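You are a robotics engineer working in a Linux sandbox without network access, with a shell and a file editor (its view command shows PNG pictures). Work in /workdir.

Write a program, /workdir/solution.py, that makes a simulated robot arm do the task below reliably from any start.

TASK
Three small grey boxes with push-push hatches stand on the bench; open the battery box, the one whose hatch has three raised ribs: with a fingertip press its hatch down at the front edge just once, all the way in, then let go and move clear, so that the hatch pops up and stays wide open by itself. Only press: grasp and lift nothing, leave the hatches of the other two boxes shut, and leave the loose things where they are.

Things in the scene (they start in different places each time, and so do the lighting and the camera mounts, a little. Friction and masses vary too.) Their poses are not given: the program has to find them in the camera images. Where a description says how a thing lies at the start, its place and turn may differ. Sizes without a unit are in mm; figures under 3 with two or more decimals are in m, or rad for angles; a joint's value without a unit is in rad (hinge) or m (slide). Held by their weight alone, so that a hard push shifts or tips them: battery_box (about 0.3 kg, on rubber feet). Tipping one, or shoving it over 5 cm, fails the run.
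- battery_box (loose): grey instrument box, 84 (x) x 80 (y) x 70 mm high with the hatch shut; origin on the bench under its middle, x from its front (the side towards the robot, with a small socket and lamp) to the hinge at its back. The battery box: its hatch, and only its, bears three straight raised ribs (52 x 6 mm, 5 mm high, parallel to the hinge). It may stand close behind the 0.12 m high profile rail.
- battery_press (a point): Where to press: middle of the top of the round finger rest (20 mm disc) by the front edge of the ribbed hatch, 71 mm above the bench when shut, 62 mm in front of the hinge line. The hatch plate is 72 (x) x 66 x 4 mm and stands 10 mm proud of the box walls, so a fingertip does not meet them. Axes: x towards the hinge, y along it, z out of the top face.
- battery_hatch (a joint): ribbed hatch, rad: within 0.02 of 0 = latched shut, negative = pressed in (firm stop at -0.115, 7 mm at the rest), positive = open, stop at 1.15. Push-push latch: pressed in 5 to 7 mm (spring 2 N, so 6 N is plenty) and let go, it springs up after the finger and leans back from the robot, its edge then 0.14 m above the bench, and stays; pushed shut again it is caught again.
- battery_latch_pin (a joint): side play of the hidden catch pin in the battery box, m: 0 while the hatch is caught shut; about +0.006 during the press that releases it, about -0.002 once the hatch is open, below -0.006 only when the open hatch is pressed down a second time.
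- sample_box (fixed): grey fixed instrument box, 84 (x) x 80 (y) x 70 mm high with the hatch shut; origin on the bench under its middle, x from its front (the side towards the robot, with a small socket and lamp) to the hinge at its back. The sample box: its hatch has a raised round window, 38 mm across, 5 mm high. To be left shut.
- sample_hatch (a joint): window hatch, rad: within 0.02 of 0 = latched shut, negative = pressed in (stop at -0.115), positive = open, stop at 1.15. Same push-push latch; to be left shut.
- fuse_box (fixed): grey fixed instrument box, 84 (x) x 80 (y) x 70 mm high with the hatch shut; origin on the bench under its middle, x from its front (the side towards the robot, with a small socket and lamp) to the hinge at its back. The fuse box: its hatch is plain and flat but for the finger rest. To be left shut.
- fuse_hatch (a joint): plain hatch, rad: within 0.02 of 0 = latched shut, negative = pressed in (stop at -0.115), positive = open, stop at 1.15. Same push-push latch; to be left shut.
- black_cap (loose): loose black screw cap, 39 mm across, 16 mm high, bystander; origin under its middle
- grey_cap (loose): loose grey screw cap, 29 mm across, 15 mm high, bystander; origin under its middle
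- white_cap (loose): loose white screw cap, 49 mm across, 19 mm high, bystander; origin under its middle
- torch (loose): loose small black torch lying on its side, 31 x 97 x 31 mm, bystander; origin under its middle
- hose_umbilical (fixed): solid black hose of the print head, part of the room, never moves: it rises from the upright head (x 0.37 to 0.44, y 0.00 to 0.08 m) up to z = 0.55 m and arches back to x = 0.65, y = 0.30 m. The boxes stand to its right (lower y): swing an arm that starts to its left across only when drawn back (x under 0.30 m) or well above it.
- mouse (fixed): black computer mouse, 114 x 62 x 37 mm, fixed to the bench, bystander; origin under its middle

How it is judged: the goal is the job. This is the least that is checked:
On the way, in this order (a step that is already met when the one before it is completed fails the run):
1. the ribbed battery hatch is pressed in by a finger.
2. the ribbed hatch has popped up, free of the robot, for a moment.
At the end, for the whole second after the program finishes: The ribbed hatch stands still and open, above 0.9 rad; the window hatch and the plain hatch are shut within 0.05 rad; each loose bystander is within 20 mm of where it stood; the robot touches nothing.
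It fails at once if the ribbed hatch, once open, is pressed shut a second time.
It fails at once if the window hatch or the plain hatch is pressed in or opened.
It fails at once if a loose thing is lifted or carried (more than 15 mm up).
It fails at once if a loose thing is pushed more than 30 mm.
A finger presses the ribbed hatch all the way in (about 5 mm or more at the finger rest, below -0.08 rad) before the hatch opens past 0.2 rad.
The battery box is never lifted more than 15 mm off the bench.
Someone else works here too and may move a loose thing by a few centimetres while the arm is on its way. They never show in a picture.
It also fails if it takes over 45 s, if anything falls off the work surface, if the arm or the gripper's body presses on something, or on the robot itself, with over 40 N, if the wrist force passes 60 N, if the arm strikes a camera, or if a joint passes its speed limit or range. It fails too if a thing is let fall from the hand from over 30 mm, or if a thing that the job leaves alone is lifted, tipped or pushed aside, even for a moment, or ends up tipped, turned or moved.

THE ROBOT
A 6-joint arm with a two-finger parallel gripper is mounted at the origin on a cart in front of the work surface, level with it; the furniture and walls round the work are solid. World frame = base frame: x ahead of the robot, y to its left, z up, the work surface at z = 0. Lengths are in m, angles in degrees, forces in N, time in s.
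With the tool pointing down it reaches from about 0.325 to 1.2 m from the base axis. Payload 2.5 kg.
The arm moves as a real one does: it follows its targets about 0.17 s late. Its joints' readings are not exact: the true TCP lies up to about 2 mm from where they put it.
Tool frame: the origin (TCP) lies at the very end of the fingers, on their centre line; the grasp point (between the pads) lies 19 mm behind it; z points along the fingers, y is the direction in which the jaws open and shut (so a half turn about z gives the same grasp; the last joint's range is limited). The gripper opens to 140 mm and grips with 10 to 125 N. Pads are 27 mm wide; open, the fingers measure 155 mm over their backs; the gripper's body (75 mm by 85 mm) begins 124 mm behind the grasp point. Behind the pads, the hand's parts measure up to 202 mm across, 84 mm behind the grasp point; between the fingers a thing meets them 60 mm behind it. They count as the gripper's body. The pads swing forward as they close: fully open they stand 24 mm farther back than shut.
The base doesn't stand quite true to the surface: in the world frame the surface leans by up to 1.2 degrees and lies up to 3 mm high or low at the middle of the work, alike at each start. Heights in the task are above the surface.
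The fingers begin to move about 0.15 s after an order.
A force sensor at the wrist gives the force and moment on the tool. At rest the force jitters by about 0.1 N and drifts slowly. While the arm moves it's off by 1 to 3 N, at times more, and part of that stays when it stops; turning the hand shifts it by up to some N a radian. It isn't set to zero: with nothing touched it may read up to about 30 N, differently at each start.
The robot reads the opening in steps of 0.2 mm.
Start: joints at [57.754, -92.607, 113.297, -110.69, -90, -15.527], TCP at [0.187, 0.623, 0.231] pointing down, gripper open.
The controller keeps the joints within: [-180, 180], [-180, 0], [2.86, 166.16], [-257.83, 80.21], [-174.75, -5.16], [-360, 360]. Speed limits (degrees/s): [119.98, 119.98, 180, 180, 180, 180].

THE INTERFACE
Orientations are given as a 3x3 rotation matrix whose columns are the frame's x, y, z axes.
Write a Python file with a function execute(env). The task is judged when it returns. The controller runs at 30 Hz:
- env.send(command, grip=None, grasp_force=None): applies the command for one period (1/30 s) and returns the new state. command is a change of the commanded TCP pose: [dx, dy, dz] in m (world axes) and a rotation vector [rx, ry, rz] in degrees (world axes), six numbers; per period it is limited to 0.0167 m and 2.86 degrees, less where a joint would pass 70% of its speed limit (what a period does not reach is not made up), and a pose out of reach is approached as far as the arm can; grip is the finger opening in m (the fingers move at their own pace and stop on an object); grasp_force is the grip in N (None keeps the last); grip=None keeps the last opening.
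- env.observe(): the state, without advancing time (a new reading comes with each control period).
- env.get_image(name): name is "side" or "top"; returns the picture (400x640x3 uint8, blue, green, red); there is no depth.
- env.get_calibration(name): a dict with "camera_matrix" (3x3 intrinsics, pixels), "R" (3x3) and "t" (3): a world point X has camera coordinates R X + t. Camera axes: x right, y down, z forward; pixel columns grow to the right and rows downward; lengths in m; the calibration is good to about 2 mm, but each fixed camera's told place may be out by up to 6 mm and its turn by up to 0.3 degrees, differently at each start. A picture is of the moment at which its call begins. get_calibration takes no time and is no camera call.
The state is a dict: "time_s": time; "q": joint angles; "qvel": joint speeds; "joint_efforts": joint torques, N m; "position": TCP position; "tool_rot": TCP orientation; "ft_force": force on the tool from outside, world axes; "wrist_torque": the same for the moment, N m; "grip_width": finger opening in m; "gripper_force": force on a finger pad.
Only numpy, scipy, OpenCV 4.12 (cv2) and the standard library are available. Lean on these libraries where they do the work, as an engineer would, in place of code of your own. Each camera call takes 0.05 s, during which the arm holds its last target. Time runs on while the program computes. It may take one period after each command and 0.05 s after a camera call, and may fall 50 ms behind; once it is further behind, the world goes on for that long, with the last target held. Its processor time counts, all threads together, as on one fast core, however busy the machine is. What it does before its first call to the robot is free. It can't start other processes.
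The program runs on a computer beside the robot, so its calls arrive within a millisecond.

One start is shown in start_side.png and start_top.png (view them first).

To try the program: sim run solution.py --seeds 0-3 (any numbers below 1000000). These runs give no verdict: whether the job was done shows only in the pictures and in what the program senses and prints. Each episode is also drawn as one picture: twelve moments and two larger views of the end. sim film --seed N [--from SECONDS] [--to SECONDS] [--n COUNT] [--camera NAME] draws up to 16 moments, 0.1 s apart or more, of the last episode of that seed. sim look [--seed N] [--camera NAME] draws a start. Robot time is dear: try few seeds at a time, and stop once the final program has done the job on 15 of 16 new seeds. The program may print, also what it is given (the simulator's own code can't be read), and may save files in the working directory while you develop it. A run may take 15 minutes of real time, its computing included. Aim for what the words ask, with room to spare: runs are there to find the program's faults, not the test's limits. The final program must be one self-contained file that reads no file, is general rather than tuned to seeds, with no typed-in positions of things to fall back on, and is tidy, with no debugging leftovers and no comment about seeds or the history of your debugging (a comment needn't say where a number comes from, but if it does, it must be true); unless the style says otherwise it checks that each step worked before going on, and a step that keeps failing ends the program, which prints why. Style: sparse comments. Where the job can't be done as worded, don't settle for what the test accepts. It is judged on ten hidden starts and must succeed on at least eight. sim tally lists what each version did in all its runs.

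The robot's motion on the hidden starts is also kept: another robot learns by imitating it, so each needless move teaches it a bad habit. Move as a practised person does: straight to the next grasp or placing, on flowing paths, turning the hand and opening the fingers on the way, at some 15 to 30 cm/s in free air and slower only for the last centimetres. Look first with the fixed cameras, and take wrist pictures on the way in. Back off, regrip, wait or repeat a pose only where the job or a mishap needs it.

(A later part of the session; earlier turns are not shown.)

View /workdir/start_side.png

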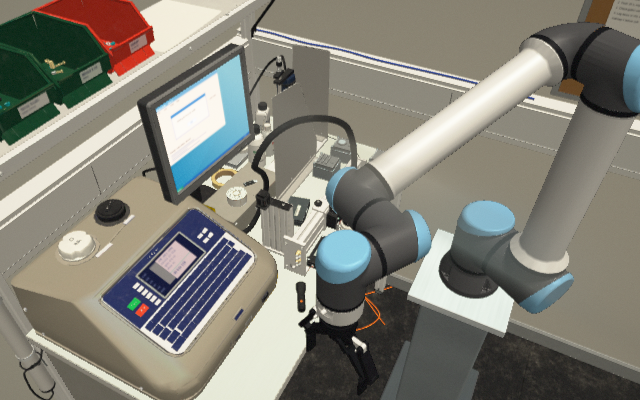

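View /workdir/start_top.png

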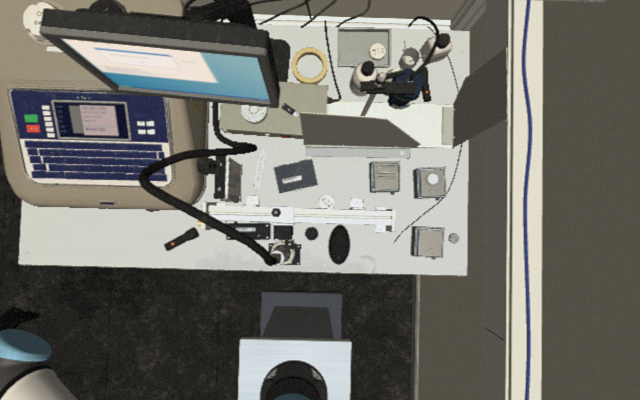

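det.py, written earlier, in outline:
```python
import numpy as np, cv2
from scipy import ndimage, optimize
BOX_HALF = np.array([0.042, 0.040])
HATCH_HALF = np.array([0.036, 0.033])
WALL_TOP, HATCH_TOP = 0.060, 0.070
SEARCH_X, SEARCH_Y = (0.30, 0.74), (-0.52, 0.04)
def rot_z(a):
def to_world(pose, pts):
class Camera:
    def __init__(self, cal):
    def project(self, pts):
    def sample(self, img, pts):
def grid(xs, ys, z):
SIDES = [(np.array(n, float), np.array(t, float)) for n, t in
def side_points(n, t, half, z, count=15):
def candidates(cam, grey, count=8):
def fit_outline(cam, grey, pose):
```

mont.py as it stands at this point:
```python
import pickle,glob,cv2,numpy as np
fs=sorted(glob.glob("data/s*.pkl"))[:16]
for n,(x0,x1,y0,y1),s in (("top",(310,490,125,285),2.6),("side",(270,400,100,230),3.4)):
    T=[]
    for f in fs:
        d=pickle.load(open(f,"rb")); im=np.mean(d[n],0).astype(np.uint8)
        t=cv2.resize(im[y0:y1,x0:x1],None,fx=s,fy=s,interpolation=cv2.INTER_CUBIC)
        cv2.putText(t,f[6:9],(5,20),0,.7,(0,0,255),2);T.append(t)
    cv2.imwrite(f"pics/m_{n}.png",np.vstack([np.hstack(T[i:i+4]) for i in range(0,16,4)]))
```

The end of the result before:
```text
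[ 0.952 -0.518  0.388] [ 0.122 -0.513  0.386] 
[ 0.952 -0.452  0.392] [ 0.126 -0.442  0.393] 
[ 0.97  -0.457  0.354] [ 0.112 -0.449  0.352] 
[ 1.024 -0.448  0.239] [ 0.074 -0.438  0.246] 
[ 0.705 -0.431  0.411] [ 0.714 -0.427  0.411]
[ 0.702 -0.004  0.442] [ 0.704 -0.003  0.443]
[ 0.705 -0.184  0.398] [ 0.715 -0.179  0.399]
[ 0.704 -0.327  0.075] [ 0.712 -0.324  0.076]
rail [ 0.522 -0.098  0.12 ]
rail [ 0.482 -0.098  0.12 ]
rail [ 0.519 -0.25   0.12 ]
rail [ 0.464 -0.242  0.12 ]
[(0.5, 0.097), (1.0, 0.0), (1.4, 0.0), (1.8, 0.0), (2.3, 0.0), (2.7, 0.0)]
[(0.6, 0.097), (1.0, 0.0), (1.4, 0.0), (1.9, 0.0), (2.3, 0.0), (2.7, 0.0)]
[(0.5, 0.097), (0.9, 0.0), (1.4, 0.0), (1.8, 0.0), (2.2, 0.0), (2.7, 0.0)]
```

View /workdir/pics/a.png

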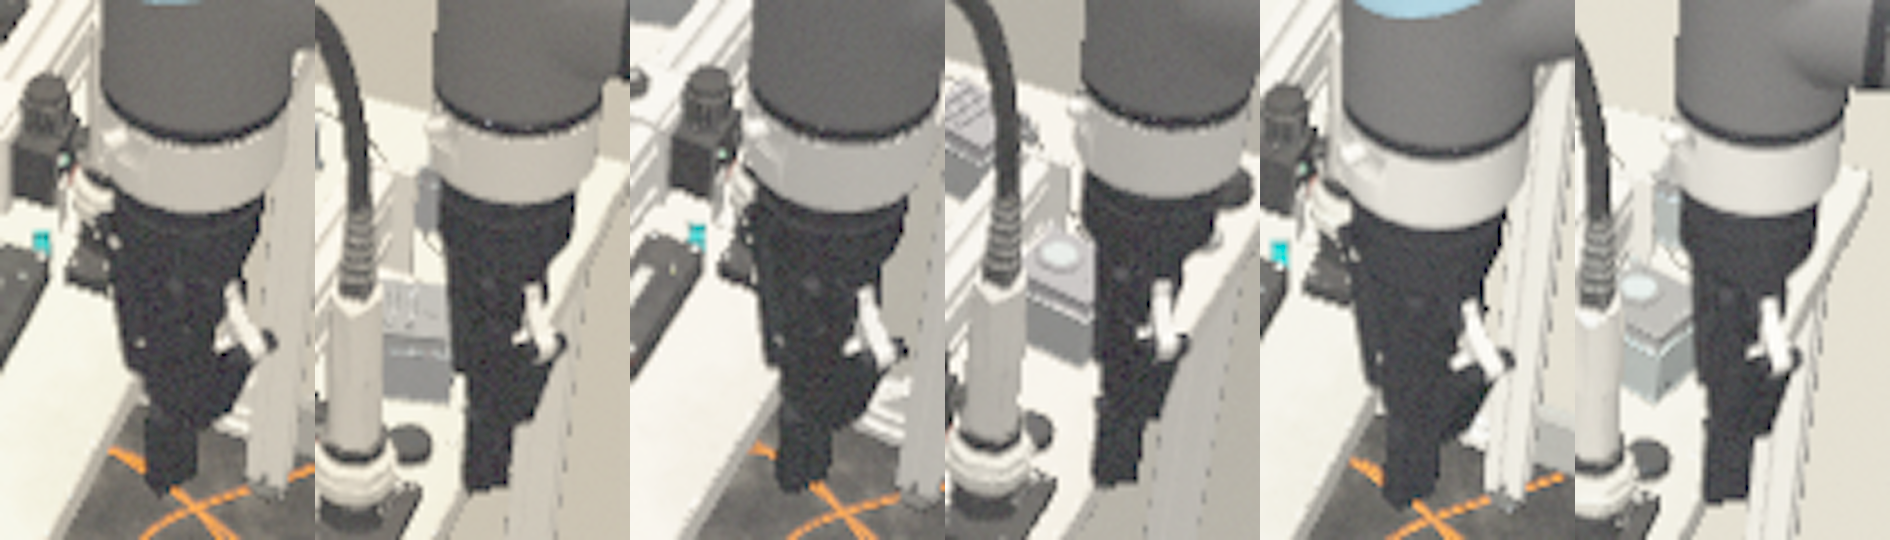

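```bash
cd /workdir; cat > model.py <<'E'
from det import *
CAM=np.array([.494,-.035,1.385])
def tool(yaw,lx,ly,jaw=0):
    z=-np.array([np.tan(lx),np.tan(ly),1]);z/=np.linalg.norm(z)
    y=np.array([np.cos(yaw+jaw),np.sin(yaw+jaw),0]);y-=z*(y@z);y/=np.linalg.norm(y)
    return np.c_[np.cross(y,z),y,z]
def spheres(p,R):
    x,y,z=R.T;w=p-.36*z
    q1=np.arctan2(w[1],w[0])-np.arcsin(.174/np.hypot(*w[:2]));left=np.array([-np.sin(q1),np.cos(q1),0])
    a=np.cross(z,left);a/=np.linalg.norm(a);w1=w-.12*a
    S=[]
    def cap(A,B,r,n=6): S.extend([[*(A+(B-A)*t),r] for t in np.linspace(0,1,n)])
    cap(p-.014*z,p-.05*z,.016)
    for s in(1,-1):
        cap(p-.06*z,p-.115*z+s*.05*y,.02);cap(p-.115*z+s*.05*y,p-.16*z+s*.025*y,.02)
    cap(p-.165*z,p-.23*z,.043);cap(p-.25*z,w-.02*z,.052);cap(w,w1-.025*a,.048);cap(w1,w1-.165*left,.052)
    f=w1-.135*left;rad=np.array([np.cos(q1),np.sin(q1),0]);r,h=f@rad,f[2]-.181;d=np.hypot(r,h)
    e=np.arctan2(h,r)+np.arccos((.613**2+d*d-.571**2)/(2*.613*d));el=.613*(np.cos(e)*rad+[0,0,np.sin(e)])+[0,0,.181]+.039*left
    cap(f,el,.046,14)
    return np.array(S)
OBS=dict(trunk=([-1,-1,.235],[2,-.442,.395]),wall=([-1,-1,-1],[2,-.513,2]),panel=([.70,-.33,0],[.72,0,.445]),panel2=([.70,-.44,0],[.9,-.42,.415]),rail=([.48,-.255,0],[.523,.3,.12]),hose=([.37,0,0],[.44,.08,.57]))
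def clear(S):
    return {k:(np.linalg.norm(np.maximum(0,np.maximum(np.array(a)-S[:,:3],S[:,:3]-b)),axis=1)-S[:,3]).min() for k,(a,b) in OBS.items()}
def vis(pose,S):
    o=[]
    for n,t in SIDES:
        P=to_world(pose,side_points(n,t,BOX_HALF,.06,10));d=CAM-P;d/=np.linalg.norm(d,axis=1)[:,None]
        o.append((np.linalg.norm(np.cross(S[None,:,:3]-P[:,None],d[:,None]),axis=2)>S[:,3]+.006).all(1).mean())
    return np.array(o)
if __name__=="__main__":
  for jaw in(0,np.pi/2):
    print('jaw',jaw)
    for x in(.40,.46,.58,.635):
      for y in(-.11,-.17,-.25,-.32,-.37,-.41):
        if x>.5 and y<-.38: continue
        res=[]
        for lx in range(-20,9,4):
          for ly in range(-20,17,4):
            c=1;v=1
            for yaw in(-.4,0,.4):
                pose=np.array([x,y,yaw]);tip=to_world(pose,np.array([-.026,0,.064]));R=tool(yaw,*np.radians([lx,ly]),jaw)
                c=min(c,*clear(spheres(tip,R)).values());V=vis(pose,spheres(tip+[0,0,.04],R));v=min(v,V[:2].sum(),V[2:].sum())
            res.append((min(c,.025)*60+min(v,.55)-np.hypot(lx+4,ly)*.005,lx,ly,round(c,3),round(v,1)))
        print(x,y,[tuple(map(float,r[1:])) for r in sorted(res)[::-1][:3]])
E
python3 model.py
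```

```text
jaw 0
0.4 -0.11 [(-4.0, 0.0, 0.037, 1.0), (-4.0, -4.0, 0.051, 0.9), (-8.0, 0.0, 0.052, 1.0)]
0.4 -0.17 [(-4.0, 0.0, 0.063, 0.9), (0.0, 0.0, 0.05, 0.6), (-4.0, 4.0, 0.055, 1.0)]
0.4 -0.25 [(-4.0, 0.0, 0.069, 1.0), (0.0, 0.0, 0.061, 0.9), (-4.0, 4.0, 0.069, 0.9)]
0.4 -0.32 [(-4.0, 0.0, 0.06, 1.0), (0.0, 0.0, 0.06, 1.0), (-4.0, 4.0, 0.077, 1.0)]
0.4 -0.37 [(-4.0, 4.0, 0.027, 1.0), (0.0, 4.0, 0.027, 1.0), (-8.0, 4.0, 0.027, 1.0)]
0.4 -0.41 [(-4.0, 16.0, 0.025, 0.8), (-8.0, 16.0, 0.025, 1.0), (-12.0, 16.0, 0.025, 1.0)]
0.46 -0.11 [(-8.0, -4.0, 0.026, 1.0), (-12.0, 0.0, 0.031, 1.0), (-8.0, -8.0, 0.025, 1.0)]
0.46 -0.17 [(-8.0, 0.0, 0.026, 1.0), (-8.0, 4.0, 0.026, 1.0), (-8.0, -4.0, 0.026, 1.0)]
0.46 -0.25 [(-8.0, 0.0, 0.026, 1.0), (-8.0, 4.0, 0.026, 1.0), (-8.0, -4.0, 0.026, 1.0)]
0.46 -0.32 [(-4.0, 0.0, 0.053, 1.0), (0.0, 0.0, 0.05, 1.0), (-4.0, 4.0, 0.049, 0.9)]
0.46 -0.37 [(-4.0, 4.0, 0.027, 1.0), (0.0, 4.0, 0.027, 1.0), (-8.0, 4.0, 0.027, 1.0)]
0.46 -0.41 [(-8.0, 16.0, 0.025, 1.0), (-12.0, 16.0, 0.025, 1.0), (-16.0, 16.0, 0.025, 1.0)]
0.58 -0.11 [(8.0, -16.0, 0.013, 0.8), (8.0, -12.0, 0.014, 0.4), (8.0, -20.0, 0.012, 1.0)]
0.58 -0.17 [(8.0, -12.0, 0.014, 0.7), (8.0, -16.0, 0.013, 1.0), (8.0, -20.0, 0.012, 1.0)]
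0.58 -0.25 [(8.0, -12.0, 0.015, 1.0), (8.0, -16.0, 0.015, 1.0), (8.0, -8.0, 0.015, 0.5)]
0.58 -0.32 [(-4.0, 0.0, 0.034, 1.0), (0.0, 0.0, 0.036, 0.6), (-4.0, 4.0, 0.029, 0.6)]
0.58 -0.37 [(-8.0, 4.0, 0.025, 1.0), (-8.0, 8.0, 0.042, 0.7), (-12.0, 4.0, 0.027, 1.0)]
0.635 -0.11 [(-4.0, -8.0, 0.029, 0.6), (-4.0, -12.0, 0.029, 0.9), (-8.0, -12.0, 0.031, 1.0)]
0.635 -0.17 [(-4.0, -4.0, 0.029, 0.6), (-8.0, -4.0, 0.032, 0.7), (-4.0, -8.0, 0.029, 0.9)]
0.635 -0.25 [(-4.0, -4.0, 0.029, 0.9), (-8.0, 0.0, 0.032, 0.8), (-8.0, -4.0, 0.032, 1.0)]
0.635 -0.32 [(-4.0, 0.0, 0.029, 0.8), (-8.0, 0.0, 0.032, 1.0), (-8.0, 4.0, 0.037, 0.7)]
0.635 -0.37 [(-8.0, 8.0, 0.029, 0.6), (-12.0, 8.0, 0.034, 0.7), (-16.0, 8.0, 0.038, 1.0)]
jaw 1.5707963267948966
0.4 -0.11 [(-4.0, 0.0, 0.034, 1.0), (-4.0, -4.0, 0.042, 1.0), (-8.0, 0.0, 0.034, 1.0)]
0.4 -0.17 [(-4.0, 0.0, 0.063, 1.0), (0.0, 0.0, 0.05, 0.7), (-4.0, 4.0, 0.055, 1.0)]
0.4 -0.25 [(-4.0, 0.0, 0.085, 1.0), (0.0, 0.0, 0.079, 0.7), (-4.0, 4.0, 0.085, 1.0)]
0.4 -0.32 [(-4.0, 0.0, 0.06, 1.0), (0.0, 0.0, 0.06, 0.7), (-4.0, 4.0, 0.07, 1.0)]
0.4 -0.37 [(-4.0, 4.0, 0.027, 1.0), (0.0, 4.0, 0.027, 0.7), (-8.0, 4.0, 0.027, 1.0)]
0.4 -0.41 [(-20.0, 16.0, 0.021, 1.0), (0.0, 16.0, 0.02, 0.8), (-16.0, 16.0, 0.02, 1.0)]
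0.46 -0.11 [(-8.0, -4.0, 0.03, 1.0), (-4.0, -8.0, 0.027, 0.7), (-12.0, 0.0, 0.031, 1.0)]
0.46 -0.17 [(-4.0, 0.0, 0.027, 0.8), (-4.0, -4.0, 0.027, 0.7), (-8.0, 0.0, 0.03, 1.0)]
0.46 -0.25 [(-4.0, 0.0, 0.027, 0.7), (-4.0, 4.0, 0.027, 0.8), (-4.0, -4.0, 0.028, 0.8)]
0.46 -0.32 [(-4.0, 0.0, 0.04, 0.8), (-4.0, 4.0, 0.036, 0.7), (-4.0, -4.0, 0.037, 1.0)]
0.46 -0.37 [(-4.0, 4.0, 0.027, 0.7), (-8.0, 4.0, 0.027, 1.0), (-4.0, 8.0, 0.035, 0.7)]
0.46 -0.41 [(-20.0, 16.0, 0.021, 1.0), (-16.0, 16.0, 0.02, 1.0), (-4.0, 16.0, 0.019, 0.9)]
0.58 -0.11 [(8.0, -20.0, 0.017, 0.6), (8.0, -16.0, 0.017, 0.4), (4.0, -20.0, 0.014, 0.9)]
0.58 -0.17 [(8.0, -20.0, 0.017, 1.0), (8.0, -16.0, 0.017, 0.5), (4.0, -16.0, 0.015, 0.7)]
0.58 -0.25 [(4.0, -12.0, 0.016, 0.8), (8.0, -12.0, 0.017, 0.5), (4.0, -16.0, 0.016, 1.0)]
0.58 -0.32 [(-8.0, -4.0, 0.028, 1.0), (-12.0, 0.0, 0.03, 0.9), (-12.0, 4.0, 0.025, 0.9)]
0.58 -0.37 [(-12.0, 4.0, 0.027, 0.8), (-12.0, 8.0, 0.035, 0.9), (-8.0, 12.0, 0.042, 0.6)]
0.635 -0.11 [(-12.0, -12.0, 0.04, 0.6), (-4.0, -16.0, 0.053, 0.6), (-8.0, -16.0, 0.047, 0.7)]
0.635 -0.17 [(-12.0, 0.0, 0.031, 0.6), (-12.0, -4.0, 0.045, 0.6), (-12.0, -8.0, 0.044, 0.6)]
0.635 -0.25 [(-4.0, -8.0, 0.046, 0.6), (-12.0, 0.0, 0.046, 0.6), (-8.0, -8.0, 0.05, 0.7)]
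0.635 -0.32 [(-12.0, 0.0, 0.037, 0.6), (-12.0, 4.0, 0.051, 0.6), (-12.0, 8.0, 0.046, 0.6)]
0.635 -0.37 [(-12.0, 8.0, 0.034, 0.6), (-12.0, 12.0, 0.042, 0.6), (-16.0, 8.0, 0.036, 0.9)]
```

```bash
cd /workdir; cat > t7.py <<'E'
import pickle,glob
from det import *
np.set_printoptions(suppress=True,precision=3,linewidth=200)
cal,pose,log=pickle.load(open('ex/e01.pkl','rb'))
t=np.array([l[0]['time_s'] for l in log]);P=np.array([l[0]['position'] for l in log]);C=np.array([l[1] for l in log])
v=np.linalg.norm(np.diff(P,axis=0),axis=1)/np.diff(t)
print(np.c_[t[1:],v,np.linalg.norm(P-C,axis=1)[1:]][:45].T)
print(np.array([l[0]['ft_force'] for l in log])[-75:].T.round(1))
# cap
o=[]
for f in sorted(glob.glob('ex/e*.pkl')):
    cal,pose,log=pickle.load(open(f,'rb'));cam=Camera(cal['top'])
    for s,p,im in [l for l in log if l[2]][-7:-1]:
        c=s['position']-.41*s['tool_rot'][:,2];u,v=cam.project(c).astype(int)
        a=im['top'][v-50:v+50,u-50:u+50].astype('f4');sat=(a[...,0]-a[...,2])/(a[...,0]+a[...,2]+20)
        o.append(cv2.resize(np.vstack([a,np.dstack([sat*600+60]*3)]).clip(0,255).astype('u1'),None,fx=2,fy=2))
cv2.imwrite('pics/a.png',np.vstack([np.hstack(o[i:i+9]) for i in(0,9)]))
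E
python3 t7.py
```

View /workdir/pics/a.png

```text
[[0.283 0.317 0.35  0.383 0.417 0.45  0.483 0.517 0.55  0.683 0.717 0.75  0.783 0.817 0.85  0.883 0.917 0.95  0.983 1.117 1.15  1.183 1.217 1.25  1.283 1.317 1.35  1.383 1.417 1.55  1.583 1.617
  1.65  1.683 1.717 1.75  1.783 1.817 1.85  1.983 2.017 2.05  2.083 2.117 2.15 ]
 [0.001 0.004 0.01  0.018 0.03  0.044 0.058 0.071 0.088 0.1   0.065 0.078 0.102 0.126 0.148 0.163 0.175 0.183 0.189 0.165 0.096 0.101 0.119 0.141 0.155 0.17  0.179 0.186 0.19  0.166 0.096 0.1
  0.12  0.14  0.157 0.17  0.18  0.185 0.191 0.166 0.096 0.1   0.12  0.139 0.157]
 [0.002 0.003 0.005 0.007 0.01  0.012 0.015 0.017 0.02  0.013 0.017 0.021 0.024 0.027 0.029 0.03  0.031 0.031 0.032 0.016 0.02  0.023 0.026 0.028 0.029 0.03  0.031 0.031 0.032 0.016 0.02  0.023
  0.026 0.028 0.029 0.03  0.031 0.031 0.032 0.016 0.02  0.023 0.026 0.028 0.029]]
[[ 3.4  3.   3.2  2.5  2.7  3.3  3.4  3.6  4.5  4.5  3.2  2.7  3.4  3.3  3.   3.2  3.3  3.7  3.2  3.9  4.   3.8  3.5  3.4  2.7  2.9  3.2  3.7  4.   3.8  4.2  4.   3.9  3.5  3.8  3.8  3.4  3.4  3.2
   3.7  3.7  4.3  3.9  3.7  3.8  4.   3.9  3.7  3.4  3.4  3.4  3.4  3.3  3.4  3.3  3.4  3.5  3.5  3.5  3.4  3.5  3.5  3.5  3.6  3.5  3.5  3.5  3.4  3.4  3.4  3.5  3.5  3.5  3.4  3.4]
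 [-0.6  0.  -0.5 -0.5 -0.2 -0.5 -0.4 -0.4 -0.2 -1.3 -1.  -1.  -1.4 -0.7 -1.8 -1.9 -2.3 -1.4 -0.7 -1.1 -0.3 -1.2 -0.9 -1.4 -0.8 -0.2 -0.4 -1.  -0.7 -0.8 -0.7 -0.7 -0.7 -0.7 -0.2 -0.8 -0.7 -0.5 -0.6
  -1.  -0.7 -1.  -0.7 -0.2 -0.1 -0.8 -0.8 -0.8 -0.5 -0.6 -0.8 -0.9 -0.6 -0.7 -0.6 -0.7 -0.7 -0.7 -0.7 -0.6 -0.7 -0.7 -0.6 -0.7 -0.6 -0.8 -0.6 -0.7 -0.7 -0.7 -0.7 -0.6 -0.7 -0.7 -0.7]
 [-0.3  0.3  0.4  0.8  0.9  0.2  0.2  1.1  1.2 -1.3  0.3  1.1  1.3  1.1  1.3  1.2  0.8  1.4  1.  -1.1  0.1  1.3  1.3  0.8  0.3  0.3  0.8  0.6  0.5 -0.7  0.3  0.4  0.8  0.6  0.8  0.6 -0.4 -0.3 -0.1
  -0.5  0.   0.2  0.  -0.1 -0.  -0.1 -0.  -0.  -0.   0.2  0.1  0.1  0.1  0.1  0.1  0.2  0.1  0.2  0.1  0.1  0.2  0.2  0.2  0.2  0.2  0.2  0.1  0.1  0.1  0.1  0.1  0.2  0.2  0.1  0.2]]
```

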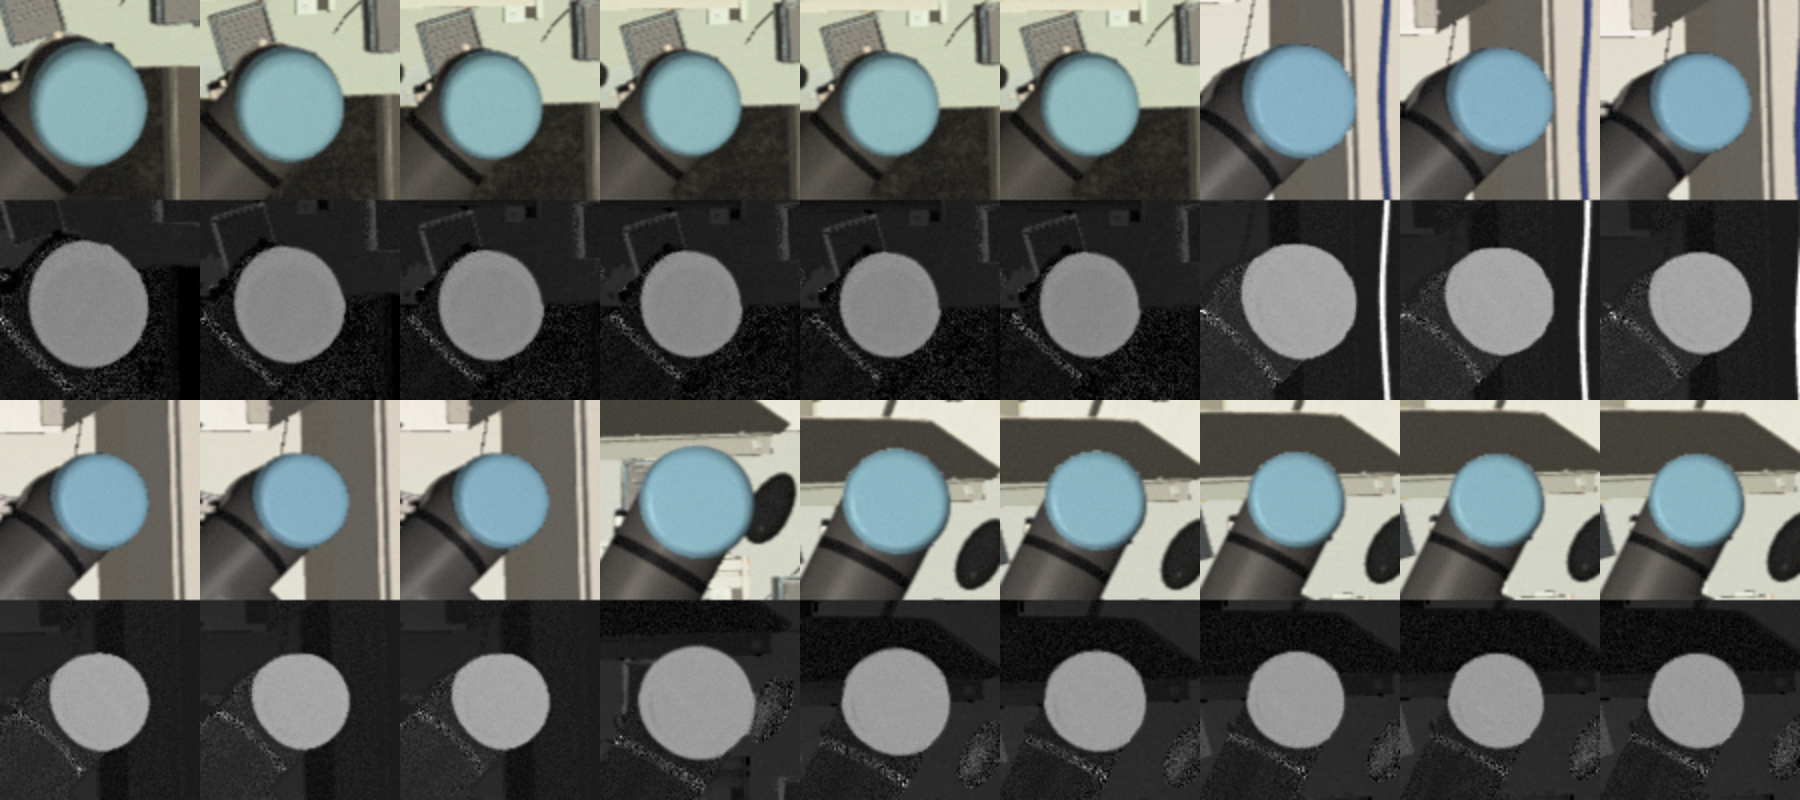

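```bash
cd /workdir; cat > solution.py <<'E'
"""Open the ribbed push-push hatch with one press of the closed fingertips.

The top camera finds the battery box and keeps watching it during the approach.
The hand leans just enough to leave the box in view and to clear the furniture.
"""
import itertools

import cv2
import numpy as np
from scipy.interpolate import BSpline
from scipy.spatial.transform import Rotation

PERIOD = 1 / 30
CAMERA_TIME = 0.05
MAX_STEP = 0.016
UP = np.array([0.0, 0.0, 1.0])

# Box frame: origin on the bench, x towards the hinge. A pose is (x, y, yaw).
BOX_HALF = np.array([0.042, 0.040, 0.0])
WALL_FOOT, WALL_TOP, HATCH_TOP = 0.007, 0.060, 0.070
REST = np.array([-0.026, 0.0, 0.071])
STROKE = 0.007
SIDES = np.array([[1.0, 0, 0], [-1, 0, 0], [0, 1, 0], [0, -1, 0]])
SEARCH_X, SEARCH_Y = (0.36, 0.68), (-0.46, -0.02)

# Keep-out zones of the room, as lower and upper corners.
KEEP_OUT = np.array([
    [[0.370, 0.000, 0.000], [0.440, 0.080, 0.570]],     # print head and hose
    [[0.480, -0.255, 0.000], [0.523, 0.300, 0.120]],    # profile rail
    [[0.700, -0.440, 0.000], [0.900, 0.000, 0.445]],    # upright panels
    [[-1.00, -0.600, 0.235], [2.000, -0.442, 0.395]],   # wall trunking
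    [[-1.00, -0.600, -1.00], [2.000, -0.513, 2.000]],   # wall
])
SWING = np.array([[0.255, 0.25], [0.265, 0.04], [0.275, -0.15]])

TIP_HALF = np.array([0.0135, 0.0075])
WRIST_BACK, CAP_BACK, CAP_RADIUS = 0.360, 0.408, 0.045

CRUISE, ACCEL, BRAKE, PRESS_SPEED = 0.28, 0.7, 0.22, 0.015
HOVER, HEIGHT_TOLERANCE = 0.010, 0.012
PRESS_FORCE, BUMP_FORCE = 5.0, 15.0
LOOK_DISTANCES = (0.17, 0.09, 0.035, 0.006)
ATTEMPTS = 3


class Failure(Exception):
    pass


def unit(v):
    return v / np.linalg.norm(v, axis=-1, keepdims=True)


def rot_z(angle):
    c, s = np.cos(angle), np.sin(angle)
    return np.array([[c, -s, 0], [s, c, 0], [0, 0, 1]])


def to_world(pose, points):
    return points @ rot_z(pose[2]).T + [pose[0], pose[1], 0]


def grid(xs, ys, z):
    x, y = np.meshgrid(xs, ys, indexing="ij")
    return np.stack([x, y, np.full_like(x, z)], -1)


def side_points(normal, count):
    along = np.array([-normal[1], normal[0], 0])
    return (normal + np.linspace(-0.85, 0.85, count)[:, None] * along) * BOX_HALF


def hand_spheres(tip, axes):
    """Centres and radii of spheres that cover the closed hand and the wrist."""
    jaw, back = axes[:, 1], -axes[:, 2]
    wrist = tip + WRIST_BACK * back
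    pan = np.arctan2(wrist[1], wrist[0]) - np.arcsin(min(1, 0.174 / np.hypot(*wrist[:2])))
    left = rot_z(pan)[:, 1]
    inward = unit(np.cross(back, left))
    bend = wrist + 0.12 * inward
    knuckles = [tip + 0.115 * back + s * 0.05 * jaw for s in (1, -1)]
    links = [(tip + 0.014 * back, tip + 0.05 * back, 0.016),
             (tip + 0.165 * back, tip + 0.23 * back, 0.043),
             (tip + 0.25 * back, wrist + 0.02 * back, 0.052),
             (wrist, bend + 0.025 * inward, 0.048),
             (bend, bend - 0.165 * left, 0.052)]
    links += [(tip + h * back, k, 0.02) for k in knuckles for h in (0.06, 0.18)]
    start, end, radius = map(np.array, zip(*links))
    share = np.linspace(0, 1, 6)[:, None, None]
    return (start + share * (end - start)).reshape(-1, 3), np.tile(radius, 6)


class Camera:
    def __init__(self, env):
        self.env = env
        cal = env.get_calibration("top")
        self.K, self.R, self.t = (np.array(cal[k], float) for k in ("camera_matrix", "R", "t"))
        self.place = -self.R.T @ self.t
        self.error = np.zeros(3)
        self.errors = []

    def project(self, points):
        p = (points @ self.R.T + self.t) @ self.K.T
        return p[..., :2] / p[..., 2:]

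    def pixels_per_metre(self, points):
        return self.K[0, 0] / (points @ self.R[2] + self.t[2])

    def sample(self, image, points):
        return cv2.remap(image, self.project(points).astype(np.float32), None, cv2.INTER_LINEAR,
                         borderMode=cv2.BORDER_REPLICATE)

    def look(self):
        """A grey picture in which whatever the hand hides is NaN."""
        state = self.env.observe()
        image = self.env.get_image("top").astype(np.float32)
        tip, axes = np.array(state["position"]), np.array(state["tool_rot"])
        self.measure_error(image, tip - CAP_BACK * axes[:, 2])
        grey = cv2.cvtColor(image, cv2.COLOR_BGR2GRAY)
        centres, radii = hand_spheres(tip + self.error, axes)
        for (u, v), r in zip(self.project(centres), radii * self.pixels_per_metre(centres)):
            cv2.circle(grey, (round(u), round(v)), round(r + 1), float("nan"), -1)
        return grey

    def measure_error(self, image, cap):
        """Compare the blue wrist cap with where the joints put it, to find the mounting error."""
        scale = self.pixels_per_metre(cap)
        radius, expected = CAP_RADIUS * scale, self.project(cap)
        half = int(1.5 * radius)
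        if min(*expected, *(np.array(image.shape[1::-1]) - expected)) < half:
            return
        patch = cv2.getRectSubPix(image[..., 0], (2 * half + 1,) * 2, tuple(expected))
        red = cv2.getRectSubPix(image[..., 2], (2 * half + 1,) * 2, tuple(expected))
        blue = cv2.GaussianBlur((patch - red) / (patch + red + 40), (0, 0), 0.8)
        inside, outside = np.median(blue[half - 5:half + 5, half - 5:half + 5]), np.median(blue)
        disc = cv2.getStructuringElement(cv2.MORPH_ELLIPSE, (int(radius) | 1,) * 2)
        mask = cv2.morphologyEx(np.uint8(blue > (inside + outside) / 2), cv2.MORPH_OPEN, disc)
        blob = cv2.moments(mask)
        if 0.8 < blob["m00"] / (np.pi * radius ** 2) < 1.25:
            miss = np.array([blob["m10"], blob["m01"]]) / blob["m00"] - half
            self.errors.append(miss / scale @ self.R[:2] * [1, 1, 0])
            self.error = np.median(self.errors, axis=0)


def outline_candidates(cam, grey, x_range, y_range, yaws):
    """Yield box poses, best first, by how well the outline runs along dark-to-bright edges."""
    cell, pad = 0.003, 20
    xs, ys = (np.arange(lo - pad * cell, hi + pad * cell, cell) for lo, hi in (x_range, y_range))
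    to_camera = (cam.place - grid(xs, ys, 0))[..., :2].astype(np.float32)
    slopes = []
    for z in (WALL_FOOT, WALL_TOP):
        flat = np.log(cam.sample(grey, grid(xs, ys, z)) + 5)
        slopes.append(np.stack(np.gradient(flat), -1))
    rows, cols = len(xs) - 2 * pad, len(ys) - 2 * pad
    scores = np.zeros((len(yaws), rows, cols), np.float32)
    for (score, yaw), side in itertools.product(zip(scores, yaws), SIDES):
        normal = (rot_z(yaw) @ side)[:2].astype(np.float32)
        slope = np.where(to_camera @ normal > 0, slopes[0] @ normal, slopes[1] @ normal)
        vote = np.nan_to_num(np.clip(slope / 0.08, 0, 1) - 0.4)
        for i, j, _ in np.rint(side_points(side, 10) @ rot_z(yaw).T / cell).astype(int) + pad:
            score += vote[i:i + rows, j:j + cols]
    best = scores.max(0)
    while best.max() > 3:
        i, j = np.unravel_index(best.argmax(), best.shape)
        yield np.array([xs[i + pad], ys[j + pad], yaws[scores[:, i, j].argmax()]])
        cv2.circle(best, (int(j), int(i)), 6, 0, -1)


def fit_outline(cam, grey, pose):
    """Refine a pose on the visible parts of the outline; None if they do not pin it down."""
    for reach in (0.007, 0.005, 0.005):
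        offsets = np.arange(-reach, reach + 1e-6, 0.0005)
        rows, gaps, hidden = [], [], 0
        for side in SIDES:
            normal = rot_z(pose[2]) @ side
            faces_camera = (cam.place - to_world(pose, side * BOX_HALF)) @ normal > 0
            points = side_points(side, 24) + UP * (WALL_FOOT if faces_camera else WALL_TOP)
            profiles = cam.sample(grey, to_world(pose, points[:, None] + offsets[:, None] * side))
            for p, profile in zip(points.reshape(6, 4, 3).mean(1), profiles.reshape(6, 4, -1).mean(1)):
                rise = (profile[4:] - profile[:-4]) / (profile.max() + 1)
                at_socket = side[0] < 0 and -0.03 < p[1] < -0.005
                if at_socket or np.isnan(rise).any():
                    hidden += 1
                elif rise.max() > 0.05:
                    peak = np.maximum(rise - 0.7 * rise.max(), 0)
                    gaps.append(peak @ offsets[2:-2] / peak.sum())
                    rows.append([*normal[:2], np.cross(p, side)[2] / BOX_HALF[0]])
        if len(gaps) < 6:
            return None
        rows, gaps, weight = np.array(rows), np.array(gaps), np.ones(len(gaps))
        for _ in range(4):
            change = np.linalg.lstsq(rows * weight[:, None], gaps * weight, rcond=0.05)[0]
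            miss = np.abs(gaps - rows @ change)
            weight = 1 / np.hypot(1, miss / 0.001)
        pose = pose + change / [1, 1, BOX_HALF[0]]
    good = rows[miss < 0.0025]
    if len(good) < 0.7 * (24 - hidden) or np.linalg.eigvalsh(good.T @ good)[0] < 0.5:
        return None
    return pose


def hatch_marks(cam, grey, pose):
    """Brightness of the hatch, and the contrast of a window and of fine relief on it."""
    points = grid(np.arange(-0.013, 0.029, 0.001), np.arange(-0.022, 0.0221, 0.001), HATCH_TOP + 0.003)
    patch = cam.sample(grey, to_world(pose, points))
    r = np.hypot(points[..., 0] - 0.009, points[..., 1])
    window = np.median(patch[r < 0.011]) / (np.median(patch[r > 0.020]) + 1) - 1
    return np.median(patch), window, np.std(patch - cv2.GaussianBlur(patch, (0, 0), 4))


def find_battery_box(cam):
    for _ in range(ATTEMPTS):
        grey = cam.look()
        bench = np.nanmedian(cam.sample(grey, grid(np.linspace(*SEARCH_X), np.linspace(*SEARCH_Y), 0)))
        boxes = []
        guesses = outline_candidates(cam, grey, SEARCH_X, SEARCH_Y, np.radians(np.arange(-42, 43, 6)))
        for guess in itertools.islice(guesses, 15):
            pose = fit_outline(cam, grey, guess)
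            if pose is None or any(np.hypot(*(pose - b[2])[:2]) < 0.07 for b in boxes):
                continue
            level, window, relief = hatch_marks(cam, grey, pose)
            if level > 0.42 * bench:
                boxes.append((window, relief, pose))
            if len(boxes) == 3:
                boxes.sort(key=lambda b: b[0])
                plain, ribbed = sorted(boxes[:2], key=lambda b: b[1])
                if ribbed[1] > 1.5 * plain[1]:
                    return ribbed[2]
                break
    raise Failure("the ribbed hatch cannot be told apart in the top picture")


def track_box(cam, pose):
    """The pose of the box now, allowing for someone having moved it; None if it is not seen."""
    grey = cam.look()
    ranges = [(c - 0.055, c + 0.055) for c in pose[:2]]
    guesses = outline_candidates(cam, grey, *ranges, pose[2] + np.radians(np.arange(-30, 31, 5)))
    for guess in itertools.islice(guesses, 2):
        found = fit_outline(cam, grey, guess)
        if found is not None:
            moved = np.linalg.norm(to_world(found, REST) - to_world(pose, REST)) > 0.004
            return found if moved else pose
    return None


def plan_lean(cam, pose):
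    """The hand's orientation that best combines room, a view of the box and an upright finger."""
    rest = to_world(pose, REST) - cam.error
    outline = to_world(pose, np.array([side_points(s, 6) for s in SIDES]) + WALL_TOP * UP) - cam.error
    sight = unit(cam.place - rest)
    options = []
    for lean in itertools.product(np.arange(-14, 7, 4), np.arange(-15, 18, 4)):
        z = -unit(np.append(np.tan(np.radians(lean)), 1))
        x = unit(np.cross(rot_z(pose[2])[:, 0], z))
        axes = np.column_stack([x, np.cross(z, x), z])
        centres, radii = hand_spheres(rest - STROKE * UP, axes)
        gap = np.maximum(KEEP_OUT[:, :1] - centres, centres - KEEP_OUT[:, 1:]).clip(0)
        room = (np.linalg.norm(gap, axis=-1) - radii).min()
        apart = centres + 0.03 * UP - outline[:, :, None]
        seen = ((apart ** 2).sum(-1) - (apart @ sight) ** 2 > (radii + 0.01) ** 2).all(-1).mean(1)
        view = min(seen[:2].sum(), seen[2:].sum(), 0.8)
        options.append((60 * min(room, 0.025) + view - 0.012 * np.hypot(lean[0] + 5, lean[1]), room, axes))
    _, room, axes = max(options, key=lambda o: o[0])
    if room < 0:
        raise Failure("there is no room for the hand over the finger rest")
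    return Rotation.from_matrix(axes)


def touch_point(cam, pose, rot):
    """The TCP position that brings the lower part of the leaning fingertip onto the rest."""
    edges = rot.as_matrix()[:, :2] * TIP_HALF
    low_side = edges @ np.clip(-edges[2] / 0.004, -0.5, 0.5)
    return to_world(pose, REST) - cam.error - low_side


class Arm:
    def __init__(self, env):
        self.env = env
        self.state = env.observe()
        self.pos = np.array(self.state["position"], float)
        self.rot = Rotation.from_matrix(self.state["tool_rot"])
        self.speed = 0.0
        self.forces = [np.array(self.state["ft_force"])]

    def step(self, pos, rot):
        move, turn = pos - self.pos, (rot * self.rot.inv()).as_rotvec(degrees=True)
        share = 1 / max(1, np.linalg.norm(move) / MAX_STEP, np.linalg.norm(turn) / 2.5)
        self.state = self.env.send(np.r_[move, turn] * share, grip=0.0, grasp_force=40)
        self.pos = self.pos + share * move
        self.rot = Rotation.from_rotvec(share * turn, degrees=True) * self.rot
        self.forces.append(np.array(self.state["ft_force"]))

    def free_force(self):
        return np.median(self.forces[-9:], axis=0)


class Path:
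    """A smooth curve that is walked by its length; its control points may still shift."""

    def __init__(self, controls):
        self.knots = np.r_[[0] * 3, np.linspace(0, 1, len(controls) - 2), [1] * 3]
        self.u = np.linspace(0, 1, 300)
        points = BSpline(self.knots, controls, 3)(self.u)
        self.lengths = np.r_[0, np.cumsum(np.linalg.norm(np.diff(points, axis=0), axis=1))]
        self.length = self.left = self.lengths[-1]
        self.speed = 0.0

    def advance(self, controls, duration, limit=CRUISE, brake=BRAKE):
        braking = np.sqrt(PRESS_SPEED ** 2 + 2 * brake * self.left)
        self.speed = min(self.speed + ACCEL * duration, limit, braking)
        self.left = max(self.left - self.speed * duration, 0)
        return BSpline(self.knots, controls, 3)(np.interp(self.length - self.left, self.lengths, self.u))


def blend(a, b, share):
    return Rotation.from_rotvec(share * (b * a.inv()).as_rotvec()) * a


def approach(arm, cam, pose):
    """Swing round the hose and sink to just above the rest, following the box if it is moved.

    Returns the pose of the box, and whether the last two pictures did not both lose it.
    """
    start, start_rot = arm.pos, arm.rot
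    lead_in = [start] + [np.append(p, start[2]) for p in SWING if start[1] > max(p[1], 0)]

    def controls(touch):
        return np.array(lead_in + [touch + h * UP for h in (0.14, 0.07, HOVER)])

    goal_rot = aim_rot = plan_lean(cam, pose)
    goal = aim = touch_point(cam, pose, goal_rot)
    aim_speed = np.zeros(3)
    path = Path(controls(aim))
    looks = [d for d in LOOK_DISTANCES if d < path.length]
    sightings, owed = [], 0.0
    while path.left > 0 or np.linalg.norm(goal - aim) > 0.001:
        aim_speed += (100 * (goal - aim) - 18 * aim_speed) * PERIOD
        aim, aim_rot = aim + aim_speed * PERIOD, blend(aim_rot, goal_rot, 0.2)
        # The time lost to a picture is spread over the steps on either side of it.
        look_now = looks and path.left - path.speed * PERIOD < looks[0]
        owed += CAMERA_TIME if look_now else 0
        extra = min(owed, CAMERA_TIME / 2)
        owed -= extra
        limit = min(CRUISE, 0.06 * (path.left + 0.002) / (np.linalg.norm(goal - aim) + 1e-4))
        pos = path.advance(controls(aim), PERIOD + extra, limit)
        turned = min(1, (path.length - path.left) / (0.8 * path.length))
        arm.step(pos, blend(start_rot, aim_rot, turned ** 2 * (3 - 2 * turned)))
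        if np.linalg.norm(arm.forces[-1] - arm.free_force()) > BUMP_FORCE:
            return pose, False
        if look_now:
            looks.pop(0)
            found = track_box(cam, pose)
            sightings.append(found is not None)
            if found is not None and found is not pose:
                pose, goal_rot = found, plan_lean(cam, found)
            goal = touch_point(cam, pose, goal_rot)
    return pose, any(sightings[-2:])


def press(arm, touch):
    """Sink until the hatch meets its firm stop; True if it was felt at a plausible height."""
    free = arm.free_force()
    stop_height = touch[2] - STROKE
    while arm.pos[2] > stop_height - HEIGHT_TOLERANCE - 0.003:
        arm.step(arm.pos - PRESS_SPEED * PERIOD * UP, arm.rot)
        if np.linalg.norm(arm.forces[-1] - free) > PRESS_FORCE:
            return abs(arm.state["position"][2] - stop_height) < HEIGHT_TOLERANCE
    return False


def withdraw(arm, pose):
    """Let go upwards and draw back out of the swing of the hatch."""
    here = np.append(arm.pos[:2], arm.state["position"][2])
    away = -0.05 * rot_z(pose[2])[:, 0] * [1, 0, 0]
    controls = here + np.array([0 * UP, 0.05 * UP, 0.10 * UP, 0.125 * UP + away])
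    path = Path(controls)
    while path.left > 0:
        arm.step(path.advance(controls, PERIOD, 0.2, ACCEL), arm.rot)
    for _ in range(6):
        arm.step(arm.pos, arm.rot)


def execute(env):
    cv2.setNumThreads(1)
    cam, arm = Camera(env), Arm(env)
    pose = find_battery_box(cam)
    pose, seen = approach(arm, cam, pose)
    print(pose, seen, cam.errors)
    print(press(arm, touch_point(cam, pose, arm.rot)))
    withdraw(arm, pose)
    cam.look()
E
cat > wrap.py <<'E'

import pickle as _pk, os as _os, time as _tm
_execute = execute
class _Env:
    def __init__(s, env): s.e=env; s.log=[]; s.ims=[]
    def send(s,c,**k):
        st=s.e.send(c,**k); s.log.append((st,np.array(c))); return st
    def observe(s): return s.e.observe()
    def get_calibration(s,n): return s.e.get_calibration(n)
    def get_image(s,n):
        st=s.e.observe(); im=s.e.get_image(n); s.ims.append((st,im)); return im
def execute(env):
    e=_Env(env); cal={n:env.get_calibration(n) for n in('top','side')}
    try: _execute(e)
    finally:
        tag="%05d"%(abs(cal['top']['t'][0])*1e8%1e5); print('log',tag)
        _pk.dump((cal,e.log,e.ims),open(f"logs/{tag}.pkl","wb"))
E
mkdir -p logs; cat > t8.py <<'E'
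import pickle,glob,time
import solution as S
from solution import *
np.set_printoptions(suppress=True,precision=3,linewidth=200);cv2.setNumThreads(1)
class Fake:
    def __init__(s,cal,st,im): s.cal,s.st,s.im=cal,st,im
    def get_calibration(s,n): return s.cal
    def observe(s): return s.st
    def get_image(s,n): return s.im
if __name__=="__main__":
  for f in sorted(glob.glob('data/s*.pkl')):
    d=pickle.load(open(f,'rb'));cam=Camera(Fake(d['top_cal'],d['state'],d['top'][0]))
    t=time.process_time();p=find_battery_box(cam);t1=time.process_time();r=plan_lean(cam,p);t2=time.process_time();q=track_box(cam,p);t3=time.process_time()
    print(f,p,np.degrees(-r.as_matrix()[:2,2]),q is p,np.array([t1-t,t2-t1,t3-t2]))
  for f in sorted(glob.glob('ex/e*.pkl')):
    cal,pose,log=pickle.load(open(f,'rb'));print(pose)
    for s,p,im in [l for l in log if l[2]][-9:-2]:
        cam=Camera(Fake(cal['top'],s,im['top']));print('  ',round(s['time_s'],1),track_box(cam,pose),cam.error*1e3)
E
OMP_NUM_THREADS=1 python3 t8.py
```

```text
data/s000.pkl [ 0.422 -0.392  0.43 ] [-5.837 12.822] True [0.064 0.025 0.02 ]
data/s001.pkl [ 0.429 -0.134  0.266] [-5.988  0.994] True [0.053 0.022 0.017]
data/s002.pkl [ 0.632 -0.133 -0.061] [-5.945 -6.945] True [0.05  0.021 0.018]
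data/s003.pkl [ 0.617 -0.133 -0.288] [-5.945 -6.945] True [0.045 0.021 0.019]
data/s004.pkl [ 0.595 -0.342 -0.251] [-5.988  0.994] True [0.051 0.019 0.017]
data/s005.pkl [ 0.622 -0.168 -0.039] [-5.945 -6.945] True [0.032 0.014 0.014]
data/s006.pkl [ 0.604 -0.25   0.005] [  1.963 -10.926] True [0.05  0.02  0.018]
data/s007.pkl [ 0.622 -0.305 -0.166] [-5.988  0.994] True [0.058 0.02  0.018]
data/s008.pkl [ 0.408 -0.197 -0.223] [-5.988  0.994] True [0.054 0.02  0.018]
data/s009.pkl [ 0.444 -0.18   0.173] [-5.988  0.994] True [0.054 0.021 0.017]
data/s010.pkl [ 0.437 -0.171 -0.117] [-5.988  0.994] True [0.052 0.02  0.018]
data/s011.pkl [ 0.594 -0.25  -0.02 ] [  5.787 -14.753] True [0.042 0.017 0.015]
data/s012.pkl [ 0.448 -0.144 -0.145] [-5.988  0.994] True [0.042 0.015 0.015]
data/s013.pkl [ 0.612 -0.325 -0.19 ] [-5.988  0.994] True [0.042 0.015 0.014]
data/s014.pkl [ 0.439 -0.164  0.12 ] [-5.988  0.994] True [0.043 0.016 0.015]
data/s015.pkl [ 0.618 -0.208 -0.365] [-5.945 -6.945] True [0.043 0.016 0.015]
[ 0.429 -0.134  0.268]
   5.3 [ 0.429 -0.134  0.268] [0.394 8.908 0.   ]
   5.7 [ 0.429 -0.134  0.268] [-0.517  9.681  0.   ]
   6.2 [ 0.429 -0.134  0.268] [-2.045  9.97   0.   ]
   6.6 [ 0.429 -0.134  0.268] [-2.566 10.187  0.   ]
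   7.0 [ 0.429 -0.134  0.268] [-2.743 10.137  0.   ]
   7.5 [ 0.429 -0.134  0.268] [-2.498 10.335  0.   ]
   8.1 [ 0.429 -0.134  0.268] [-2.731 10.322  0.   ]
[ 0.595 -0.342 -0.25 ]
   6.6 [ 0.595 -0.342 -0.25 ] [1.458 2.271 0.   ]
   7.0 [ 0.583 -0.32  -0.24 ] [0.912 2.198 0.   ]
   7.5 [ 0.583 -0.321 -0.245] [0.869 2.363 0.   ]
   7.9 [ 0.582 -0.321 -0.25 ] [0.784 2.009 0.   ]
   8.3 [ 0.582 -0.321 -0.25 ] [0.859 1.519 0.   ]
   8.8 [ 0.582 -0.321 -0.25 ] [0.695 1.45  0.   ]
   9.4 [ 0.582 -0.321 -0.25 ] [0.573 1.097 0.   ]
[ 0.632 -0.133 -0.067]
   6.2 [ 0.632 -0.133 -0.067] [1.78  5.564 0.   ]
   6.6 [ 0.632 -0.133 -0.067] [0.937 5.164 0.   ]
   7.0 [ 0.663 -0.133  0.017] [0.539 4.404 0.   ]
   7.5 None [1.446 4.495 0.   ]
   7.9 None [1.608 4.454 0.   ]
   8.3 None [1.61  4.374 0.   ]
   9.0 None [1.816 4.728 0.   ]
```

```bash
cd /workdir; python3 - <<'E'
s=open('solution.py').read()
a=s.index("def track_box");b=s.index("def plan_lean")
s=s[:a]+'''def hatch_match(cam, grey, pose, level):
    """The share of the visible hatch area that is as bright as the shut hatch was."""
    points = grid(np.linspace(-0.032, 0.032, 22), np.linspace(-0.028, 0.028, 20), HATCH_TOP)
    patch = cam.sample(grey, to_world(pose, points))
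    visible = patch[np.isfinite(patch)]
    return np.mean(abs(visible / level - 1) < 0.15) if visible.size > 0.15 * patch.size else 0.0


def track_box(cam, pose, level):
    """The pose of the box now, allowing for someone having moved it; None if it is not seen."""
    grey = cam.look()
    ranges = [(c - 0.055, c + 0.055) for c in pose[:2]]
    guesses = outline_candidates(cam, grey, *ranges, pose[2] + np.radians(np.arange(-30, 31, 5)))
    for guess in itertools.chain([pose], itertools.islice(guesses, 3)):
        found = fit_outline(cam, grey, guess)
        if found is not None and hatch_match(cam, grey, found, level) > 0.7:
            moved = np.linalg.norm(to_world(found, REST) - to_world(pose, REST)) > 0.004
            return found if moved else pose
    return None


'''+s[b:]
s=s.replace("boxes.append((window, relief, pose))","boxes.append((window, relief, pose, level))").replace("return ribbed[2]","return ribbed[2:]")
s=s.replace("def approach(arm, cam, pose)","def approach(arm, cam, pose, level)").replace("track_box(cam, pose)\n","track_box(cam, pose, level)\n")
s=s.replace("pose = find_battery_box(cam)\n    pose, seen = approach(arm, cam, pose)","pose, level = find_battery_box(cam)\n    print(pose)\n    pose, seen = approach(arm, cam, pose, level)")
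s=s.replace("[0.480, -0.255, 0.000], [0.523,","[0.484, -0.258, 0.000], [0.527,").replace("60 * min(room, 0.025)","50 * min(room, 0.02)").replace("0.360, 0.408","0.360, 0.395")
open('solution.py','w').write(s)
s=open('t8.py').read().replace("p=find_b","p,l=find_b").replace("track_box(cam,p)","track_box(cam,p,l)").replace("print(pose)","l=hatch_marks(Camera(Fake(cal['top'],0,0)),cv2.cvtColor(log[9][2]['top'].astype('f4'),6),pose)[0]").replace("track_box(cam,pose)","track_box(cam,pose,l)")
open('t8.py','w').write(s)
E
OMP_NUM_THREADS=1 python3 t8.py | tail -28; cat solution.py wrap.py > dev.py; sim run dev.py --seeds 0-2
```

```text
data/s009.pkl [ 0.444 -0.18   0.173] [-5.988  0.994] True [0.048 0.022 0.009]
data/s010.pkl [ 0.437 -0.171 -0.117] [-5.988  0.994] True [0.055 0.019 0.007]
data/s011.pkl [ 0.594 -0.25  -0.02 ] [  5.88  -10.875] True [0.052 0.023 0.009]
data/s012.pkl [ 0.448 -0.144 -0.145] [-5.988  0.994] True [0.053 0.015 0.008]
data/s013.pkl [ 0.612 -0.325 -0.19 ] [-5.988  0.994] True [0.046 0.018 0.008]
data/s014.pkl [ 0.439 -0.164  0.12 ] [-5.988  0.994] True [0.05  0.018 0.008]
data/s015.pkl [ 0.618 -0.208 -0.365] [-5.945 -6.945] True [0.055 0.017 0.008]
   5.3 [ 0.429 -0.134  0.268] [-3.292  7.87   0.   ]
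   5.7 [ 0.429 -0.134  0.268] [-3.57   8.004  0.   ]
   6.2 [ 0.429 -0.134  0.268] [-3.977  8.345  0.   ]
   6.6 [ 0.429 -0.134  0.268] [-4.074  8.736  0.   ]
   7.0 [ 0.429 -0.134  0.268] [-4.001  8.697  0.   ]
   7.5 [ 0.429 -0.134  0.268] [-4.044  8.805  0.   ]
   8.1 [ 0.429 -0.134  0.268] [-4.032  8.994  0.   ]
   6.6 [ 0.595 -0.342 -0.25 ] [ 0.126 -1.073  0.   ]
   7.0 [ 0.583 -0.32  -0.24 ] [ 0.755 -1.848  0.   ]
   7.5 [ 0.582 -0.321 -0.245] [ 1.438 -2.217  0.   ]
   7.9 [ 0.582 -0.321 -0.251] [ 1.981 -2.745  0.   ]
   8.3 [ 0.582 -0.321 -0.25 ] [ 1.864 -2.767  0.   ]
   8.8 [ 0.582 -0.321 -0.25 ] [ 1.855 -2.65   0.   ]
   9.4 None [ 1.759 -2.965  0.   ]
   6.2 [ 0.632 -0.133 -0.067] [0.98  3.911 0.   ]
   6.6 [ 0.632 -0.133 -0.067] [1.121 3.595 0.   ]
   7.0 None [1.706 2.835 0.   ]
   7.5 None [3.267 3.058 0.   ]
   7.9 None [3.453 3.212 0.   ]
   8.3 None [3.368 3.436 0.   ]
   9.0 None [3.736 3.49  0.   ]
seed 0: ran (8.57 s)
  peaks (forces smoothed over 0.04 s; joint_speed as a share of its limit): {'wrist_N': 8.53, 'joint_speed': 0.59}
  printed:
    [ 0.42188199 -0.39175742  0.42960032]
    [ 0.42188199 -0.39175742  0.42960032] True [array([0.00338878, 0.00361567, 0.        ]), array([0.00315479, 0.00284305, 0.        ]), array([0.00334276, 0.00270021, 0.        ]), array([0.0033258 , 0.00286242, 0.        ])]
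    True
    log 96497
seed 1: ran (8.03 s)
  peaks (forces smoothed over 0.04 s; joint_speed as a share of its limit): {'wrist_N': 10.51, 'joint_speed': 0.68}
  printed:
    [ 0.42912285 -0.13414595  0.26635079]
    [ 0.42912285 -0.13414595  0.26635079] True [array([-0.0028335 ,  0.00770771, -0.        ]), array([-0.00322942,  0.00785524, -0.        ]), array([-0.00328861,  0.00807084, -0.        ]), array([-0.00297703,  0.0083846 , -0.        ])]
    True
    log 94740
seed 2: ran (8.63 s)
  peaks (forces smoothed over 0.04 s; joint_speed as a share of its limit): {'wrist_N': 9.27, 'joint_speed': 0.7}; upsets: ['battery_box was moved 19 mm at 4.1 s']
  printed:
    [ 0.63240438 -0.13278087 -0.06122625]
    [ 0.63240438 -0.13278087 -0.06122625] False [array([0.00168419, 0.00338519, 0.        ]), array([0.00283707, 0.00315029, 0.        ]), array([0.00333832, 0.00274136, 0.        ]), array([0.00365762, 0.00298332, 0.        ])]
    True
    log 38802
seed 0 drawn, picture: /workdir/pics/film_23_0.png
seed 1 drawn, picture: /workdir/pics/film_23_1.png
seed 2 drawn, picture: /workdir/pics/film_23_2.png
3 run
```

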